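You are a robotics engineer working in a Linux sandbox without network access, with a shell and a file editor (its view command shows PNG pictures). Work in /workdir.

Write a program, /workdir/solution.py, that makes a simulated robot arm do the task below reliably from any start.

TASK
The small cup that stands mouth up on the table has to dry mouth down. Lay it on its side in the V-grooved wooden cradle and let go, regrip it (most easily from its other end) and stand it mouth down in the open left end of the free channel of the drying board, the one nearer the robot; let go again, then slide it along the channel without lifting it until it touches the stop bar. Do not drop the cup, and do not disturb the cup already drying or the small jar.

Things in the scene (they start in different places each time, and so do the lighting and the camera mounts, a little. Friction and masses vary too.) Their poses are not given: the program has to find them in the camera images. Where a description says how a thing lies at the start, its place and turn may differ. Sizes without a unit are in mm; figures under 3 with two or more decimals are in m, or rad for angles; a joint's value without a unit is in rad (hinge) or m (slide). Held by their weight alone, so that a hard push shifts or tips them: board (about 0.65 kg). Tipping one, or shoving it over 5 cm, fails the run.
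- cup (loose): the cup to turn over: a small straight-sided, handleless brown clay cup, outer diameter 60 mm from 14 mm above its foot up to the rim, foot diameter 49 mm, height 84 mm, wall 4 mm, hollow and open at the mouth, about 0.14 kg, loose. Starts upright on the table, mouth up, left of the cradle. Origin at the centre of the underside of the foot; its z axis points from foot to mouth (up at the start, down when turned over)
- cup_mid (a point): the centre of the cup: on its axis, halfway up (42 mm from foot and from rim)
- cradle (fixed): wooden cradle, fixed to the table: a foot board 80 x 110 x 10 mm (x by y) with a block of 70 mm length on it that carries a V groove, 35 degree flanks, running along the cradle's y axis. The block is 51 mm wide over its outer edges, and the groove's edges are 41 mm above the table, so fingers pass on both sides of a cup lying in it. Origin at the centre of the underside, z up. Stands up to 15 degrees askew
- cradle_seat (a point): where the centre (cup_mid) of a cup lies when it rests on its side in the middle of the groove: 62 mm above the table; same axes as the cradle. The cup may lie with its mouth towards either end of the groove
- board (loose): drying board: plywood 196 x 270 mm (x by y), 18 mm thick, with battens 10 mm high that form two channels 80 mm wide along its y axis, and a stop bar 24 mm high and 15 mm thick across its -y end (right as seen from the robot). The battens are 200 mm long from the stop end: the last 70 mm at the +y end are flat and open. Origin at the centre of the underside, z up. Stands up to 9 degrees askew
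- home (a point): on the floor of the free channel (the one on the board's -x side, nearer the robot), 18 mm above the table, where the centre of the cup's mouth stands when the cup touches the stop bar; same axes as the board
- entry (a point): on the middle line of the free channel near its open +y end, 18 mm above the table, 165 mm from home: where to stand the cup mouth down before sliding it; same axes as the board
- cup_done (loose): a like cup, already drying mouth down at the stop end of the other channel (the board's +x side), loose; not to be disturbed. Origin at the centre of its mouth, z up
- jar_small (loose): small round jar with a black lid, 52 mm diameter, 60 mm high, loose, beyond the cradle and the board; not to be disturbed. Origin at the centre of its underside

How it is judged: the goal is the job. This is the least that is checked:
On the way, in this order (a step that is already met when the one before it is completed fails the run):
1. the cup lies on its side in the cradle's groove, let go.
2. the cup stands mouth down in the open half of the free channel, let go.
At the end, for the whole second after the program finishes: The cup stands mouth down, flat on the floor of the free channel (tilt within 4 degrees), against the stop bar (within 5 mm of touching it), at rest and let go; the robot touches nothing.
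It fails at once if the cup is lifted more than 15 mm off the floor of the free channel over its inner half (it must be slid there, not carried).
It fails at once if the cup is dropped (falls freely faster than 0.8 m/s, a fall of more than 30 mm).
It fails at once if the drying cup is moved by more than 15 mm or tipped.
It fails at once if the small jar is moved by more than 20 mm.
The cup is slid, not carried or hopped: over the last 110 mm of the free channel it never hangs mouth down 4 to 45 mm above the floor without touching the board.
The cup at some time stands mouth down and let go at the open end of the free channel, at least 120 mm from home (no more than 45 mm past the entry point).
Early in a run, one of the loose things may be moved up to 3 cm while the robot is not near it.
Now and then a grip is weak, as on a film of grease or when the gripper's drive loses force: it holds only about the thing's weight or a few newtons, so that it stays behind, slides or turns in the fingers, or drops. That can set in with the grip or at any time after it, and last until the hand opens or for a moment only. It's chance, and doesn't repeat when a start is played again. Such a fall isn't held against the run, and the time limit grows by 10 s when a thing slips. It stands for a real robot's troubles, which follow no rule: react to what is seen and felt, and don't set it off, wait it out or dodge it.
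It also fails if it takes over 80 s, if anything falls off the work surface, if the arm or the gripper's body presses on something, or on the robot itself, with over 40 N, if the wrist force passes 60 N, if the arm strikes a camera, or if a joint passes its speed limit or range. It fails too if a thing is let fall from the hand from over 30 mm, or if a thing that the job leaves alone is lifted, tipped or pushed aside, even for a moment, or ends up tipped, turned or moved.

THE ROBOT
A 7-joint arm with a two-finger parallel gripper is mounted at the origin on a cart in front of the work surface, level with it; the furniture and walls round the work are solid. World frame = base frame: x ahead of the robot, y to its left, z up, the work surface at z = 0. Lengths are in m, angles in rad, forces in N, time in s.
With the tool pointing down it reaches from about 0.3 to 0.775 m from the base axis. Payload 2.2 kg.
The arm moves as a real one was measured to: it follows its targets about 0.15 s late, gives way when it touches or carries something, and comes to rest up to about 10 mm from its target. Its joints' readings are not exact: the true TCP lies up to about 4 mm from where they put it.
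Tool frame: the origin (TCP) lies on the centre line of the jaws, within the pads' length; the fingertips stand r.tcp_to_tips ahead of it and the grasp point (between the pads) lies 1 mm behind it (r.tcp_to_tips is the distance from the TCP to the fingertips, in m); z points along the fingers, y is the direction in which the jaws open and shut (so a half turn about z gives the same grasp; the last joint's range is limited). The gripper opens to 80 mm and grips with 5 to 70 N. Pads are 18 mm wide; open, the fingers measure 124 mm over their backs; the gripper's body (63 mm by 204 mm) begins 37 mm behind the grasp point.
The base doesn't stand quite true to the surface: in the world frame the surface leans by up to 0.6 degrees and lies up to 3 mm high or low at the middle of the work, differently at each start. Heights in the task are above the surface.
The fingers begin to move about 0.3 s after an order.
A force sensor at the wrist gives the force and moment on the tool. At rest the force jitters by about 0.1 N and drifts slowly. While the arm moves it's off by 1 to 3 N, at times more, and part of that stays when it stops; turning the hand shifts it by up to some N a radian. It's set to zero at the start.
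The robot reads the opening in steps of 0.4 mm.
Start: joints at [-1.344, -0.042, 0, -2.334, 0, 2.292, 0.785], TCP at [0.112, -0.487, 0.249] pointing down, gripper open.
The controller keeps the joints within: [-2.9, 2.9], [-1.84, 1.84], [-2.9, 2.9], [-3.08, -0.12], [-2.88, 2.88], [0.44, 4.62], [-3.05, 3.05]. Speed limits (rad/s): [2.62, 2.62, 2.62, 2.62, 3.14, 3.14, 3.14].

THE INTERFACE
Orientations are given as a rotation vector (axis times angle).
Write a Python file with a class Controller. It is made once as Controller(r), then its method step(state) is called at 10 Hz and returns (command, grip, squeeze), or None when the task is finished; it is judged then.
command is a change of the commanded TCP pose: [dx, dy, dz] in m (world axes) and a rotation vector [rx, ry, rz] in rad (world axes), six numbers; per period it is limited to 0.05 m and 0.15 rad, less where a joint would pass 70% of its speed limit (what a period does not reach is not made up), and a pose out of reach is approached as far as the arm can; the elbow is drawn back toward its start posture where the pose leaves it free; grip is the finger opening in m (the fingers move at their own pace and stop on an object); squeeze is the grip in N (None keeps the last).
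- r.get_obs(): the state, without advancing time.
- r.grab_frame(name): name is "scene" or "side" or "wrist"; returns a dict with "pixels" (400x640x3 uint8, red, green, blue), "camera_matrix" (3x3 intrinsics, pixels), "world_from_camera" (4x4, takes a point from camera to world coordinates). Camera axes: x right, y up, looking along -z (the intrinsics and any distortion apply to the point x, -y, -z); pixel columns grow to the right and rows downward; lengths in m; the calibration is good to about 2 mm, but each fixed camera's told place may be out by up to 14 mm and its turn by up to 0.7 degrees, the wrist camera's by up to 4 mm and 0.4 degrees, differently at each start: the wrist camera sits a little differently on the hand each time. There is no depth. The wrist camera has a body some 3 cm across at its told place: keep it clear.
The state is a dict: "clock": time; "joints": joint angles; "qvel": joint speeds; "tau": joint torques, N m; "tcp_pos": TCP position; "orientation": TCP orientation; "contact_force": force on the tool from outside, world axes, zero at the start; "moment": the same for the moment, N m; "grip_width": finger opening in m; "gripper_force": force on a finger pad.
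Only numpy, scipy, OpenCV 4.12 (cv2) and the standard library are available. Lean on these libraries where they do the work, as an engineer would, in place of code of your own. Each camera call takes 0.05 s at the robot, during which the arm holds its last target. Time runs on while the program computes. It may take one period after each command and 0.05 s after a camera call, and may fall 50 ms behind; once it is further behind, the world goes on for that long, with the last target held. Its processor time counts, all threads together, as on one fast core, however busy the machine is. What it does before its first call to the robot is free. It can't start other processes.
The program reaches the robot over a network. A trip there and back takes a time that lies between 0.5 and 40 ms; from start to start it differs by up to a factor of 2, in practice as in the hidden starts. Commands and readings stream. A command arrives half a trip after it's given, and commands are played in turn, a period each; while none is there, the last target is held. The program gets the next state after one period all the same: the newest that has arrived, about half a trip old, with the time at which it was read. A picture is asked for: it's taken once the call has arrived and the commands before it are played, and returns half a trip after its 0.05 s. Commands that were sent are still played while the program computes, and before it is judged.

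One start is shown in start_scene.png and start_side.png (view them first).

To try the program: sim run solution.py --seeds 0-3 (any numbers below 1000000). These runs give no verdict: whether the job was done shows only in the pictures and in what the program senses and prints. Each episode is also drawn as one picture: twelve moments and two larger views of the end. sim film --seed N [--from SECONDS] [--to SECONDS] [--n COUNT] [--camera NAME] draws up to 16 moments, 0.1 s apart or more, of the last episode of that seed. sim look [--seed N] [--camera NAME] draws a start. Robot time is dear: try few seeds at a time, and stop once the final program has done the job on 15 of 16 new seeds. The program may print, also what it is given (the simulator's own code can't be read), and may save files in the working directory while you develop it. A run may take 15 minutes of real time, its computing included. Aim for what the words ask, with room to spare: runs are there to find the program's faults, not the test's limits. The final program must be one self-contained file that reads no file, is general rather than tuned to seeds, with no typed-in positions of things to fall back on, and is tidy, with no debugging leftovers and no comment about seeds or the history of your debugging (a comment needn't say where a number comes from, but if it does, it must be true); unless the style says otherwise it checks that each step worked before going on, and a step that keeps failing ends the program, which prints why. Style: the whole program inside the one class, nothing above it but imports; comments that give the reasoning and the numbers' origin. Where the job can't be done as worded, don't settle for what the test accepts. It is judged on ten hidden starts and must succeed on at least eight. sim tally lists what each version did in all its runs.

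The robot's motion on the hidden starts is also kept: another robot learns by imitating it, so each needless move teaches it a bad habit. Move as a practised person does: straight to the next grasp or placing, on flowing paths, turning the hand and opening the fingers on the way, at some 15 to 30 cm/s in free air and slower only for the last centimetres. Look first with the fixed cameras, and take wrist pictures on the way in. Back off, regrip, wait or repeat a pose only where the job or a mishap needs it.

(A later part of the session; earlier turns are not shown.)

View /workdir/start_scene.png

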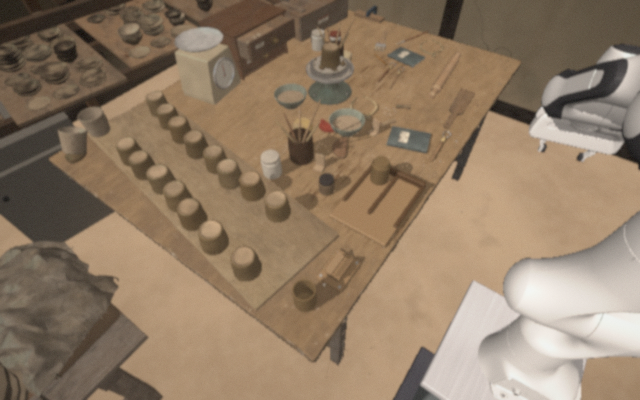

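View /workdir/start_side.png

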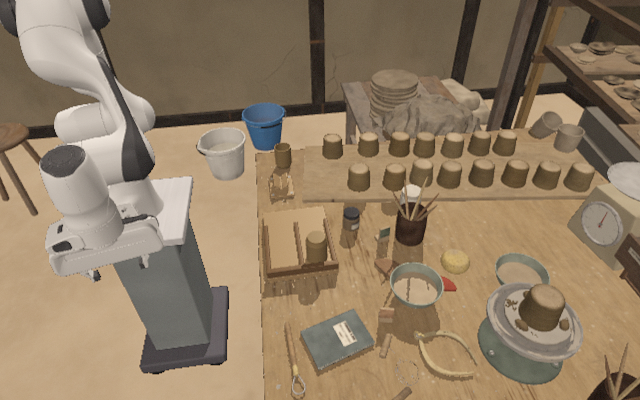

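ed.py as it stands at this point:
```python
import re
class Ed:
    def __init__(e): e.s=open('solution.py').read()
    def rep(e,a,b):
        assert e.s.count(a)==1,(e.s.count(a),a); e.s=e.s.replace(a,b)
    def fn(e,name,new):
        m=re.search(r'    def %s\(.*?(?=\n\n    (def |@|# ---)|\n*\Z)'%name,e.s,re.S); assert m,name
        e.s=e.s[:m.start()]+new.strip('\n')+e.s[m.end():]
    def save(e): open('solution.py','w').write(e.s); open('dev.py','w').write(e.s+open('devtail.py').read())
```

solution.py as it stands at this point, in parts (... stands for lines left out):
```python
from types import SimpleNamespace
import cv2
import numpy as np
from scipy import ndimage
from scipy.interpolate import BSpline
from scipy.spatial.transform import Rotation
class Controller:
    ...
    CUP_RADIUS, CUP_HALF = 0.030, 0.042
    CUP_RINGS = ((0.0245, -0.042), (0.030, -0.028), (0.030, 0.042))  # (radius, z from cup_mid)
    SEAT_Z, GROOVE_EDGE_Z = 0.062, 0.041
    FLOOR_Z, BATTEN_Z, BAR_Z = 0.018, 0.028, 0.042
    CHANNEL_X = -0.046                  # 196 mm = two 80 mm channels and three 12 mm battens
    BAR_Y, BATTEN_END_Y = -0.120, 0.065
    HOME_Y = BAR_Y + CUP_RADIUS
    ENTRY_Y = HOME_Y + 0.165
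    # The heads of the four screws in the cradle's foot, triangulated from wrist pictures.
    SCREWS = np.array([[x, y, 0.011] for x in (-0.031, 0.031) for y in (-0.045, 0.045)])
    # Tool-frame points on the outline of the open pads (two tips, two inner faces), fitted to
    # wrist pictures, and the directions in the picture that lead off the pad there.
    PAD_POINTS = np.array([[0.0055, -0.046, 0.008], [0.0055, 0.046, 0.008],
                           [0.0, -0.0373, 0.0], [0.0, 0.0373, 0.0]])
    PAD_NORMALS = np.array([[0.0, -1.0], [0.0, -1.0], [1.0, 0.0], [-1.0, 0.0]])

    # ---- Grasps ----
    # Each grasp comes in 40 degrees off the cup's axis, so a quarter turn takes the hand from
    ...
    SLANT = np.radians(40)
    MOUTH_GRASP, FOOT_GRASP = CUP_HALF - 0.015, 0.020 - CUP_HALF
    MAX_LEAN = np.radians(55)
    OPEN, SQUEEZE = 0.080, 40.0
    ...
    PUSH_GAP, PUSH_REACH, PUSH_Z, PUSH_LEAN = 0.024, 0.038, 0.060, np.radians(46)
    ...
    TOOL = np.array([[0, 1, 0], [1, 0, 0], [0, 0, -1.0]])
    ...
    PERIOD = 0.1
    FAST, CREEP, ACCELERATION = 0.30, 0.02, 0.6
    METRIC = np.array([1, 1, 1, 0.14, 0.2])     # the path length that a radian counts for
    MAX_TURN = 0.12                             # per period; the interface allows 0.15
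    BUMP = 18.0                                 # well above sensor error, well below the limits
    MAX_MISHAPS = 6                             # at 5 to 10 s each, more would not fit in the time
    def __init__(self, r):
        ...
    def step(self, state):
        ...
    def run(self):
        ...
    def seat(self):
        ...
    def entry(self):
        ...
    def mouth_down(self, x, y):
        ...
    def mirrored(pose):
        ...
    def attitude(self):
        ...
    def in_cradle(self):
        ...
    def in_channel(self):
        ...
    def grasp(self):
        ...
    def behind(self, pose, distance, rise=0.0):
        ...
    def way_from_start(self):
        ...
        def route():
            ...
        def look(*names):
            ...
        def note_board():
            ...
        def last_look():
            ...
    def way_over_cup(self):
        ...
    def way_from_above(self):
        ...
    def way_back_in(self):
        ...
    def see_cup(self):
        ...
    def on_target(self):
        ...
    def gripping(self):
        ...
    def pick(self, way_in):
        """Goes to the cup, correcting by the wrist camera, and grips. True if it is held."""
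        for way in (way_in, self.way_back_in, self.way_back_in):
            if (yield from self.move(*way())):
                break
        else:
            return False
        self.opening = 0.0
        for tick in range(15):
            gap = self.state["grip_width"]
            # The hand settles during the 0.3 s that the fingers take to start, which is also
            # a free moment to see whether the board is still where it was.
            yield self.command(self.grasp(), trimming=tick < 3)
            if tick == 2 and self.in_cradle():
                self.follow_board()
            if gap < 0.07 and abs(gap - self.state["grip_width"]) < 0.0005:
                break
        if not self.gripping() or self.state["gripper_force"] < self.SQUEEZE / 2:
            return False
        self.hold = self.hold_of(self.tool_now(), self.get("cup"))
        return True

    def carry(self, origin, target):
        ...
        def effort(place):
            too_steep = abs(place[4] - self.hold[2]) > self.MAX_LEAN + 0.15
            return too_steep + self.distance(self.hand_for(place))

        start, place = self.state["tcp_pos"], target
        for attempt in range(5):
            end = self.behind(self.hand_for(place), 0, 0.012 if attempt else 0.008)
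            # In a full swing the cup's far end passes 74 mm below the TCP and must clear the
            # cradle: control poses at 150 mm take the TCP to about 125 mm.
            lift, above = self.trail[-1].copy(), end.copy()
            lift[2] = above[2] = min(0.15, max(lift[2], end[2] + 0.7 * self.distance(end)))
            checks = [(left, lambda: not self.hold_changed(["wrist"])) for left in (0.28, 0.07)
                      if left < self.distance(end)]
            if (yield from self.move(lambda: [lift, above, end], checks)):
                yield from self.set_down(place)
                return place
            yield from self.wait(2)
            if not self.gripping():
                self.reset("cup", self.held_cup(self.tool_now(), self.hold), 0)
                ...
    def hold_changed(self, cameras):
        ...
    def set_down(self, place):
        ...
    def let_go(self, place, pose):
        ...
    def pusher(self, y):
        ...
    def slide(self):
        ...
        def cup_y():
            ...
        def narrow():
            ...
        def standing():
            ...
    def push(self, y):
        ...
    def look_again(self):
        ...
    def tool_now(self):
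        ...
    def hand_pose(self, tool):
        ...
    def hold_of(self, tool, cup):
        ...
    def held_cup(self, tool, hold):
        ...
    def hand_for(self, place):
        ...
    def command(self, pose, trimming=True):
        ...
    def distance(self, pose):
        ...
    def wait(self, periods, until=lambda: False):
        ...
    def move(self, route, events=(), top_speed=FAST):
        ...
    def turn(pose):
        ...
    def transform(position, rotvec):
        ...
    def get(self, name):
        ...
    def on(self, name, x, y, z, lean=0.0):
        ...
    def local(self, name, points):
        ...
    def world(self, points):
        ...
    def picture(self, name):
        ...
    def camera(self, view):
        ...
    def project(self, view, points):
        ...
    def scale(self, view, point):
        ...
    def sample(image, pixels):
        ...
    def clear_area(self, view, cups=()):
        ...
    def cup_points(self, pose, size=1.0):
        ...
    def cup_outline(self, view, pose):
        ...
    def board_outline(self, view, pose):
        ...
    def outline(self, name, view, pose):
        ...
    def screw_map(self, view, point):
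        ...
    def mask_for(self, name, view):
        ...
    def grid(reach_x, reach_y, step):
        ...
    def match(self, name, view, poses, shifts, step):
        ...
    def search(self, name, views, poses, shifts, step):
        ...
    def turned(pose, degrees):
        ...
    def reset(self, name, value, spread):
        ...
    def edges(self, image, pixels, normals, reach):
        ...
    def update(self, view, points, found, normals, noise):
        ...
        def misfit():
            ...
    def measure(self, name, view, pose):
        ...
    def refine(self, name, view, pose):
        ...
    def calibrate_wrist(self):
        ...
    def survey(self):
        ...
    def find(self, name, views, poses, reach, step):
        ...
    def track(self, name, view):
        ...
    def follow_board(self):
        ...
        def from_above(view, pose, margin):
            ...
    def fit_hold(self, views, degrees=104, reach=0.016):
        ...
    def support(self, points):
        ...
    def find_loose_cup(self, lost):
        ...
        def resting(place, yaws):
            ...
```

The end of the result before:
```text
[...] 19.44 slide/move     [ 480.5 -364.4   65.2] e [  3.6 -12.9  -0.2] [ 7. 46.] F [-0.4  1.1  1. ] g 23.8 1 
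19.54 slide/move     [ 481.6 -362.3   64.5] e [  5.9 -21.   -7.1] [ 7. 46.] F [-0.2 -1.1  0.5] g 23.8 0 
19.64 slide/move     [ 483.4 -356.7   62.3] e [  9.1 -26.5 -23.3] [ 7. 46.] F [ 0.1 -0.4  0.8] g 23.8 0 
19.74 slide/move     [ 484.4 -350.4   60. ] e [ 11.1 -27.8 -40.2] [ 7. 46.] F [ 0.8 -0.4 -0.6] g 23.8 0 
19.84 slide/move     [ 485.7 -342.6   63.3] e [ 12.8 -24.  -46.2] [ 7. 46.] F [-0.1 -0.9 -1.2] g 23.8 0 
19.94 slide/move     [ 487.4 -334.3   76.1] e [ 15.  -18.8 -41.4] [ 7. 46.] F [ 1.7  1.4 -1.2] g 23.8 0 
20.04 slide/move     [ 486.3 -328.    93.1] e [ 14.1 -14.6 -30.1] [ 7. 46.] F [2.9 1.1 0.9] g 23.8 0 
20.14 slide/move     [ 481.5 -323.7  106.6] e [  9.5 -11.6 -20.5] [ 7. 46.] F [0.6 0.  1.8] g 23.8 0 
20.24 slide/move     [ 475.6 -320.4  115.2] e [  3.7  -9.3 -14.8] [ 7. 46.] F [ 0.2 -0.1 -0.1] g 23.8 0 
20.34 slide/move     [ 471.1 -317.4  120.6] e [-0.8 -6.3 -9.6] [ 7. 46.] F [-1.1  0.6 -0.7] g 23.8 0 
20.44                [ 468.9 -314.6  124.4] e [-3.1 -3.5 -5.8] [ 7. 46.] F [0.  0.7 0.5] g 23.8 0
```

```bash
cd /workdir; cat > edit9.py <<'E'
from ed import *
e=Ed()
e.rep('''        if not self.gripping() or self.state["gripper_force"] < self.SQUEEZE / 2:
''','''        if not self.gripping():
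''')
e.rep('''            if (yield from self.move(lambda: [lift, above, end], checks)):
''','''            firm = self.state["gripper_force"] > self.SQUEEZE / 2
            if (firm or attempt) and (yield from self.move(lambda: [lift, above, end], checks)):
''')
e.rep('''(two tips, two inner faces), fitted to
    # wrist pictures, and the directions in the picture that lead off the pad there.''','''(two tips, two inner faces), placed to
    # match wrist pictures, and the directions in the picture that lead off the pad there.''')
e.save()
E
python3 edit9.py; awk 'length>100{print FILENAME":"FNR": "length}' solution.py; sed -n 1,470p solution.py
```

```text
solution.py:352: 101
solution.py:490: 101
solution.py:494: 102
solution.py:560: 103
solution.py:868: 103
from types import SimpleNamespace

import cv2
import numpy as np
from scipy import ndimage
from scipy.interpolate import BSpline
from scipy.spatial.transform import Rotation


class Controller:
    """Turns the cup over in two quarter turns, by way of the cradle, and slides it home.

    A pose of the hand or the cup is (x, y, z, yaw, lean): a turn about the vertical, then a
    lean of the thing's upper end towards its own +y. The jaws close along the lean axis, so
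    a held cup leans exactly as the hand does: 0 is mouth up, 90 degrees lying, 180 mouth down.

    One Kalman filter holds the poses of the things, the plane of the table and the errors of
    the three cameras. The job is a generator that yields one command per period.
    Units are m, rad, N and s.
    """

    # ---- Sizes, from the task's description unless noted ----
    CUP_RADIUS, CUP_HALF = 0.030, 0.042
    CUP_RINGS = ((0.0245, -0.042), (0.030, -0.028), (0.030, 0.042))  # (radius, z from cup_mid)
    SEAT_Z, GROOVE_EDGE_Z = 0.062, 0.041
    FLOOR_Z, BATTEN_Z, BAR_Z = 0.018, 0.028, 0.042
    CHANNEL_X = -0.046                  # 196 mm = two 80 mm channels and three 12 mm battens
    BAR_Y, BATTEN_END_Y = -0.120, 0.065
    HOME_Y = BAR_Y + CUP_RADIUS
    ENTRY_Y = HOME_Y + 0.165
    # The heads of the four screws in the cradle's foot, triangulated from wrist pictures.
    SCREWS = np.array([[x, y, 0.011] for x in (-0.031, 0.031) for y in (-0.045, 0.045)])
    # Tool-frame points on the outline of the open pads (two tips, two inner faces), placed to
    # match wrist pictures, and the directions in the picture that lead off the pad there.
    PAD_POINTS = np.array([[0.0055, -0.046, 0.008], [0.0055, 0.046, 0.008],
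                           [0.0, -0.0373, 0.0], [0.0, 0.0373, 0.0]])
    PAD_NORMALS = np.array([[0.0, -1.0], [0.0, -1.0], [1.0, 0.0], [-1.0, 0.0]])

    # ---- Grasps ----
    # Each grasp comes in 40 degrees off the cup's axis, so a quarter turn takes the hand from
    # 40 degrees on one side of the vertical to 50 on the other, body and camera clear of the
    # table. The palm, 38 mm behind the TCP, then stays 7 mm off the cup if the TCP lies 15 mm
    # from the rim or 20 mm from the foot (where the pads also reach past the taper).
    SLANT = np.radians(40)
    MOUTH_GRASP, FOOT_GRASP = CUP_HALF - 0.015, 0.020 - CUP_HALF
    MAX_LEAN = np.radians(55)
    OPEN, SQUEEZE = 0.080, 40.0
    # The cup is pushed with the fingertips 24 mm apart, so that it centres between them, its
    # axis 38 mm ahead of the TCP. Lean and height keep the hand's body over 10 mm from both
    # cups, and the camera underneath 13 mm above the cradle.
    PUSH_GAP, PUSH_REACH, PUSH_Z, PUSH_LEAN = 0.024, 0.038, 0.060, np.radians(46)
    # The tool's axes at yaw 0 and lean 0. This puts the camera on the +y side; on the other
    # side, leaning left would take the last joint out of its range.
    TOOL = np.array([[0, 1, 0], [1, 0, 0], [0, 0, -1.0]])

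    # ---- Motion ----
    PERIOD = 0.1
    FAST, CREEP, ACCELERATION = 0.30, 0.02, 0.6
    METRIC = np.array([1, 1, 1, 0.14, 0.2])     # the path length that a radian counts for
    MAX_TURN = 0.12                             # per period; the interface allows 0.15
    BUMP = 18.0                                 # well above sensor error, well below the limits
    MAX_MISHAPS = 6                             # at 5 to 10 s each, more would not fit in the time

    def __init__(self, r):
        self.r = r
        # Prior spreads: about 0.6 of the stated bounds. "jitter" (camera shift) and "bleed"
        # (outline growth, pixels) are new in each picture; "blur" is how far a picture taken
        # on the move trails its pose, as a share of the hand's travel during the call.
        spreads = {"wrist": [0.0023] * 3 + [0.004] * 3, "scene": [0.008] * 3 + [0.007] * 3,
                   "side": [0.008] * 3 + [0.007] * 3, "table": [0.003, 0.006, 0.006],
                   "blur": [0.15], "jitter": [1] * 3, "bleed": [1],
                   "cradle": [1] * 5, "board": [1] * 5, "cup": [1] * 5}
        ends = np.cumsum([len(s) for s in spreads.values()])
        self.index = {k: np.arange(e - len(s), e) for (k, s), e in zip(spreads.items(), ends)}
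        self.mean = np.zeros(ends[-1])
        self.cov = np.diag(np.concatenate(list(spreads.values())) ** 2)
        self.mount = None               # the wrist camera's told pose in the tool frame
        self.hold = None                # the held cup: tool-frame x and z, lean less the hand's
        self.backdrop = None            # the scene camera's first picture
        self.board_view = None          # a side picture of the board at its estimated pose
        self.state = None
        self.loads = []                 # the last few upward forces on the wrist
        self.opening = self.OPEN
        self.trail = []                 # the hand poses asked for, latest last
        self.trim = np.zeros(6)         # added to them to cancel the arm's resting error
        self.sideways = 0.0             # the latest error along the jaws
        self.sent = None                # the target the robot holds, as a matrix
        self.job = self.run()

    def step(self, state):
        self.state = state
        self.loads = self.loads[-7:] + [state["contact_force"][2]]
        try:
            return next(self.job, None)
        except RuntimeError as reason:
            print("Giving up:", reason)
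            return None

    # ------------------------------------------------------------------ the job

    def run(self):
        """Two carries and a push. After a mishap it goes on from however the cup then lies."""
        self.sent = self.tool_now()
        yaw = np.arctan2(self.sent[1, 0], self.sent[0, 0]) - np.pi / 2
        self.trail = [np.r_[self.sent[:3, 3], yaw, 0]] * 5
        self.calibrate_wrist()
        self.survey()
        way_in, cradled, mishaps = self.way_from_start, False, 0
        while True:
            if cradled and self.in_channel():
                if (yield from self.slide()):
                    print("The cup stands mouth down against the stop bar.")
                    return
                trouble = "the cup did not slide home"
            elif not (yield from self.pick(way_in)):
                trouble = "the grasp failed"
            else:
                # A pick looks at the cup first, so this is where it was seen to rest.
                origin, cradled = self.get("cup"), cradled or self.in_cradle()
                onward = self.in_cradle() or (cradled and self.attitude() == "down")
                target = self.entry() if onward else self.seat()
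                place = yield from self.carry(origin, target)
                if place is target:
                    way_in = self.way_over_cup
                    continue
                trouble = "the cup slipped"
                if place is origin and mishaps < self.MAX_MISHAPS:
                    way_in, mishaps = self.way_back_in, mishaps + 1
                    continue
            mishaps += 1
            if mishaps > self.MAX_MISHAPS:
                raise RuntimeError(f"{trouble}, after {self.MAX_MISHAPS} earlier mishaps")
            print(f"Looking again: {trouble}.")
            yield from self.look_again()
            way_in = self.way_from_above

    def seat(self):
        """In the cradle, mouth to the left: the last grasp then ends behind the cup."""
        pose = self.on("cradle", 0, 0, self.SEAT_Z, np.pi / 2)
        return self.mirrored(pose) if self.get("cup")[4] < -1 else pose

    def entry(self):
        return self.mouth_down(self.CHANNEL_X, self.ENTRY_Y)

    def mouth_down(self, x, y):
        return self.on("board", x, y, self.FLOOR_Z + self.CUP_HALF, np.pi)

    @staticmethod
    def mirrored(pose):
        """The same pose of the cup, as a hand that is turned half round meets it."""
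        return np.r_[pose[:3], pose[3] - np.pi, -pose[4]]

    def attitude(self):
        return ("up", "lying", "down")[round(abs(self.get("cup")[4]) / (np.pi / 2))]

    def in_cradle(self):
        cup = self.get("cup")
        offset = self.local("cradle", cup[:3]) - [0, 0, self.SEAT_Z]
        return (np.all(np.abs(offset) < [0.008, 0.025, 0.008]) and abs(cup[4] - np.pi / 2) < 0.2
                and abs(cup[3] - self.get("cradle")[3]) < 0.3)

    def in_channel(self):
        x, y, _ = self.local("board", self.get("cup")[:3])
        return self.attitude() == "down" and abs(x - self.CHANNEL_X) < 0.015 and abs(y) < 0.105

    def grasp(self):
        """The hand's pose for taking the cup as it now lies."""
        cup = self.get("cup")
        if self.attitude() == "up":
            along, lean = self.MOUTH_GRASP, -self.SLANT
        elif self.attitude() == "down":
            along, lean = self.FOOT_GRASP, self.SLANT
        elif self.in_cradle():
            along, lean = self.FOOT_GRASP, self.SLANT - np.pi / 2
        else:
            along, lean = 0, 0
        return self.world(np.r_[cup[:3] + along * self.turn(cup)[:, 2], cup[3], lean])

    def behind(self, pose, distance, rise=0.0):
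        """A hand pose drawn back along the fingers, and raised."""
        return pose + np.r_[distance * self.turn(pose)[:, 2] + [0, 0, rise], 0, 0]

    def way_from_start(self):
        """An arc round the base, over the board and the cradle, with pictures in passing."""
        start, seen = self.trail[-1], set()

        def route():
            grasp = self.grasp()
            bend = np.r_[0.85 * grasp[0], 0.8 * start[1], start[2], 0.45 * start[3], 0.4 * grasp[4]]
            return [bend, self.behind(grasp, 0.30, -0.07), self.behind(grasp, 0.08), grasp]

        def look(*names):
            view = self.picture("wrist")
            seen.update(name for name in names if self.track(name, view))
            return True

        def note_board():
            # Taken while the board's pose is fresh, so that a later picture can show any shift.
            self.board_view = self.picture("side")
            return True

        def last_look():
            look("cradle", "cup")
            if not seen >= {"board", "cradle"}:
                raise RuntimeError("the board or the cradle is not where it first seemed to be")
            return True

        return route, [(0.45, lambda: look("cradle", "board")), (0.36, note_board),
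                       (0.27, lambda: look("cradle", *{"board"} - seen)), (0.16, last_look),
                       (0.065, self.on_target)]

    def way_over_cup(self):
        """A hop from the mouth end to the foot end, the fingertips just clearing the cup."""
        rise = self.behind(self.trail[-1], 0.02, 0.045)
        return (lambda: [rise, self.behind(self.grasp(), 0.03, 0.045), self.grasp()],
                [(0.12, self.see_cup)])

    def way_from_above(self):
        """Down from the lookout, turning while the hand is still high over everything."""
        stages = (0.05, 0.14), (0.05, 0.10), (0.04, 0.02), (0, 0)
        return lambda: [self.behind(self.grasp(), *s) for s in stages], [(0.065, self.on_target)]

    def way_back_in(self):
        """From close by: lines up with the cup from just clear of it."""
        stages = 0.06, 0.06, 0.06, 0
        return lambda: [self.behind(self.grasp(), s) for s in stages], [(0.055, self.on_target)]

    def see_cup(self):
        return self.track("cup", self.picture("wrist"))

    def on_target(self):
        """A look in time to stop: True if the cup is still where the hand is heading."""
        before = self.get("cup")
        return self.see_cup() and np.linalg.norm(self.get("cup") - before) < 0.006

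    def gripping(self):
        return abs(self.state["grip_width"] - 2 * self.CUP_RADIUS) < 0.008

    def pick(self, way_in):
        """Goes to the cup, correcting by the wrist camera, and grips. True if it is held."""
        for way in (way_in, self.way_back_in, self.way_back_in):
            if (yield from self.move(*way())):
                break
        else:
            return False
        self.opening = 0.0
        for tick in range(15):
            gap = self.state["grip_width"]
            # The hand settles during the 0.3 s that the fingers take to start, which is also
            # a free moment to see whether the board is still where it was.
            yield self.command(self.grasp(), trimming=tick < 3)
            if tick == 2 and self.in_cradle():
                self.follow_board()
            if gap < 0.07 and abs(gap - self.state["grip_width"]) < 0.0005:
                break
        if not self.gripping():
            return False
        self.hold = self.hold_of(self.tool_now(), self.get("cup"))
        return True

    def carry(self, origin, target):
        """Takes the held cup to a target pose and lets go. Returns where, or None if it is lost.

        If the grip gives way, the cup is measured anew in the fingers and put down at the
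        target or the origin, whichever the hand reaches more easily.
        """
        def effort(place):
            too_steep = abs(place[4] - self.hold[2]) > self.MAX_LEAN + 0.15
            return too_steep + self.distance(self.hand_for(place))

        start, place = self.state["tcp_pos"], target
        for attempt in range(5):
            end = self.behind(self.hand_for(place), 0, 0.012 if attempt else 0.008)
            # In a full swing the cup's far end passes 74 mm below the TCP and must clear the
            # cradle: control poses at 150 mm take the TCP to about 125 mm.
            lift, above = self.trail[-1].copy(), end.copy()
            lift[2] = above[2] = min(0.15, max(lift[2], end[2] + 0.7 * self.distance(end)))
            checks = [(left, lambda: not self.hold_changed(["wrist"])) for left in (0.28, 0.07)
                      if left < self.distance(end)]
            firm = self.state["gripper_force"] > self.SQUEEZE / 2
            if (firm or attempt) and (yield from self.move(lambda: [lift, above, end], checks)):
                yield from self.set_down(place)
                return place
            yield from self.wait(2)
            if not self.gripping():
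                self.reset("cup", self.held_cup(self.tool_now(), self.hold), 0)
                return None
            print("The grip gave way; putting the cup down.")
            if np.linalg.norm(self.state["tcp_pos"] - start) < 0.003:   # it never left the ground
                yield from self.let_go(origin, self.trail[-1])
                return origin
            self.hold_changed(["wrist", "side"])
            place = min((target, origin), key=effort)
        raise RuntimeError("the cup cannot be put down")

    def hold_changed(self, cameras):
        """Updates the hold if the pictures fit the cup clearly better elsewhere in the hand."""
        views = [self.picture(name) for name in cameras]
        unmoved = self.fit_hold(views, degrees=0, reach=0.004)[0]
        if unmoved > 0.8:
            return False
        score, hold = self.fit_hold(views)
        if score > unmoved + 0.18:
            self.hold = hold
        return self.hold is hold

    def set_down(self, place):
        """Lowers the cup until it is felt to rest, and opens the hand."""
        pose, end, hanging = self.trail[-1].copy(), self.hand_for(place), np.median(self.loads)
        while pose[2] > end[2] - 0.02:
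            pose[2] -= self.CREEP * self.PERIOD
            yield self.command(pose, trimming=self.state["tcp_pos"][2] > end[2] + 0.008)
            # 3.5 N is the cup's weight taken off the hand, plus room for the sensor's error.
            if self.loads[-1] - hanging > 3.5:
                break
        # Ease off, or the springy arm would dip towards the cup as the fingers open.
        pose[2] = max(pose[2], self.state["tcp_pos"][2] - 0.003)
        yield from self.let_go(place, pose)

    def let_go(self, place, pose):
        """Holds the hand at a pose until the fingers have left the cup at its place."""
        self.opening, self.hold = self.OPEN, None
        self.reset("cup", place, 0)
        for _ in range(15):
            yield self.command(pose, trimming=False)
            if self.state["grip_width"] > 0.064:
                return
        raise RuntimeError("the hand does not open")

    def pusher(self, y):
        """The hand's pose when the fingertips touch a cup that stands at y in the channel."""
        return self.world(self.on("board", self.CHANNEL_X, y + self.PUSH_REACH, self.PUSH_Z,
                                  self.PUSH_LEAN))

    def slide(self):
        """Drops behind the cup and pushes it to the stop bar. True if it is seen to be there."""
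        def cup_y():
            return self.local("board", self.get("cup")[:3])[1]

        def narrow():
            self.opening = self.PUSH_GAP
            return True

        def standing():
            return self.see_cup() and self.in_channel()

        for _ in range(2):
            start = cup_y() + 0.012
            ready = self.pusher(start)
            route = [self.behind(ready, 0, 0.025), ready]
            if self.distance(ready) > 0.09:     # after a mishap the hand may have to pass the cup
                route[:0] = [self.behind(self.trail[-1], 0.02, 0.04), self.behind(ready, 0.02, 0.10),
                             self.behind(ready, 0.02, 0.06)]
            if not (yield from self.move(lambda: route, [(0.045, narrow), (0.002, standing)])):
                return False
            yield from self.wait(10, until=lambda: self.state["grip_width"] < 2 * self.CUP_RADIUS)
            clear = self.pusher((yield from self.push(start)) + 0.03)
            yield from self.move(lambda: [clear, self.behind(clear, 0.03, 0.045)])
            if not standing():
                return False
            if cup_y() < self.HOME_Y + 0.005:
                return True
        return False

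    def push(self, y):
        """Pushes on from y until the bar is felt, and returns the y that the cup has reached.

        The board gives way at about 2 N, too little for the wrist sensor on the move, but the
        pads show it clearly: some 0.2 N while the cup slides, over three times that at the bar.
        """
        speed, sliding = 0.0, [0.2]
        while y > self.HOME_Y - 0.014:          # the hand trails its target by some 5 mm
            speed = min(0.15, speed + self.ACCELERATION * self.PERIOD,
                        0.012 + 3 * max(y - self.HOME_Y - 0.002, 0))
            y -= speed * self.PERIOD
            yield self.command(self.pusher(y), trimming=y > self.HOME_Y + 0.005)
            force = self.state["gripper_force"]
            if y > self.HOME_Y + 0.015:
                sliding = sliding[-4:] + [force]
            elif force > max(2 * np.median(sliding), 0.35):
                break
            if np.linalg.norm(self.state["contact_force"]) > self.BUMP:
                break
        yield self.command(self.pusher(y + 0.01), trimming=False)
        self.reset("cup", self.mouth_down(self.CHANNEL_X, y + 0.005), 0)
        return y + 0.005

    def look_again(self):
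        """Opens the hand, rises to look down on where the cup was, and finds it again."""
        self.opening, self.hold = self.OPEN, None
        yield from self.wait(12, until=lambda: self.state["grip_width"] > 0.064)
        here, lost = self.trail[-1], self.get("cup")
        # Leaning 19 degrees points the wrist camera straight down, 40 mm left of the TCP.
        lookout = np.array([lost[0], lost[1] - 0.04, 0.22, 0, np.radians(-19)])
        rise = np.r_[self.behind(here, 0.03)[:2], 0.2, here[3:]]
        yield from self.move(lambda: [self.behind(here, 0.03, 0.03), rise, lookout])
        yield from self.wait(3)
        self.find_loose_cup(lost)

    # ------------------------------------------------------------------ moving

    def tool_now(self):
        return self.transform(self.state["tcp_pos"], self.state["orientation"])

    def hand_pose(self, tool):
        """The pose of a tool matrix, its yaw on the same turn as the one last asked for."""
        turn, asked = tool[:3, :3] @ self.TOOL, self.trail[-1][3]
        yaw = (np.arctan2(turn[1, 0], turn[0, 0]) - asked + np.pi) % (2 * np.pi) - np.pi + asked
        return np.r_[tool[:3, 3], yaw, np.arctan2(-turn[2, 1], turn[2, 2])]

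    def hold_of(self, tool, cup):
        x, _, z = (self.world(cup)[:3] - tool[:3, 3]) @ tool[:3, :3]
        return np.array([x, z, cup[4] - self.hand_pose(tool)[4]])

    def held_cup(self, tool, hold):
        """The pose, above the table's surface, of a cup held in the given way."""
        pose = self.hand_pose(tool) + np.r_[tool[:3, :3] @ [hold[0], 0, hold[1]], 0, hold[2]]
        return 2 * pose - self.world(pose)

    def hand_for(self, place):
        """The hand's pose that puts the held cup at a place."""
        x, z, lean = self.hold
        pose = self.world(place)
        pose[4] = np.clip(pose[4] - lean, -self.MAX_LEAN, self.MAX_LEAN)
        pose[:3] -= self.turn(pose) @ self.TOOL @ [x, 0, z]
        return pose

    def command(self, pose, trimming=True):
        """The command that asks for a hand pose.

        Friction leaves the arm some mm short, so while it moves freely its error is summed
        into a trim. The readings were measured to trail the commands by about 2.7 periods;
        that is too rough for fast moves, where only the error along the jaws is trimmed.
        """
        self.trail = self.trail[-4:] + [np.array(pose)]
        if trimming:
            due, tool = 0.7 * self.trail[-4] + 0.3 * self.trail[-3], self.tool_now()
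            velocity = (pose - self.trail[0]) * self.METRIC / (4 * self.PERIOD)
            error, jaws = due[:3] - tool[:3, 3], tool[:3, 1]
            twist = Rotation.from_matrix(self.turn(due) @ self.TOOL @ tool[:3, :3].T).as_rotvec()
            gain, jaw_gain = (0.25 / (1 + (speed / 0.1) ** 4)
                              for speed in (np.linalg.norm(velocity), velocity[:3] @ jaws))
            self.sideways = error @ jaws
            self.trim += gain * np.r_[error, twist]
            self.trim[:3] += (jaw_gain - gain) * self.sideways * jaws
            limit = np.repeat([0.012, 0.05], 3)
            self.trim = np.clip(self.trim, -limit, limit)
        target = self.transform(pose[:3] + self.trim[:3], self.trim[3:])
        target[:3, :3] = target[:3, :3] @ self.turn(pose) @ self.TOOL
        change = np.r_[target[:3, 3] - self.sent[:3, 3],
                       Rotation.from_matrix(target[:3, :3] @ self.sent[:3, :3].T).as_rotvec()]
        self.sent = target
        return change, self.opening, self.SQUEEZE

    def distance(self, pose):
        return np.linalg.norm((pose - self.trail[-1]) * self.METRIC)

    def wait(self, periods, until=lambda: False):
        for _ in range(periods):
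            if until():
                return
            yield self.command(self.trail[-1], trimming=False)

    def move(self, route, events=(), top_speed=FAST):
        """Follows the spline through the hand's pose and the control poses of route().

        The route is asked anew each period, so new estimates bend the path. Each event is
        (path length left, function); it is called once when due and may stop the move by
        returning False, as does a bump or a failing grip. True if the end was reached.
        """
```

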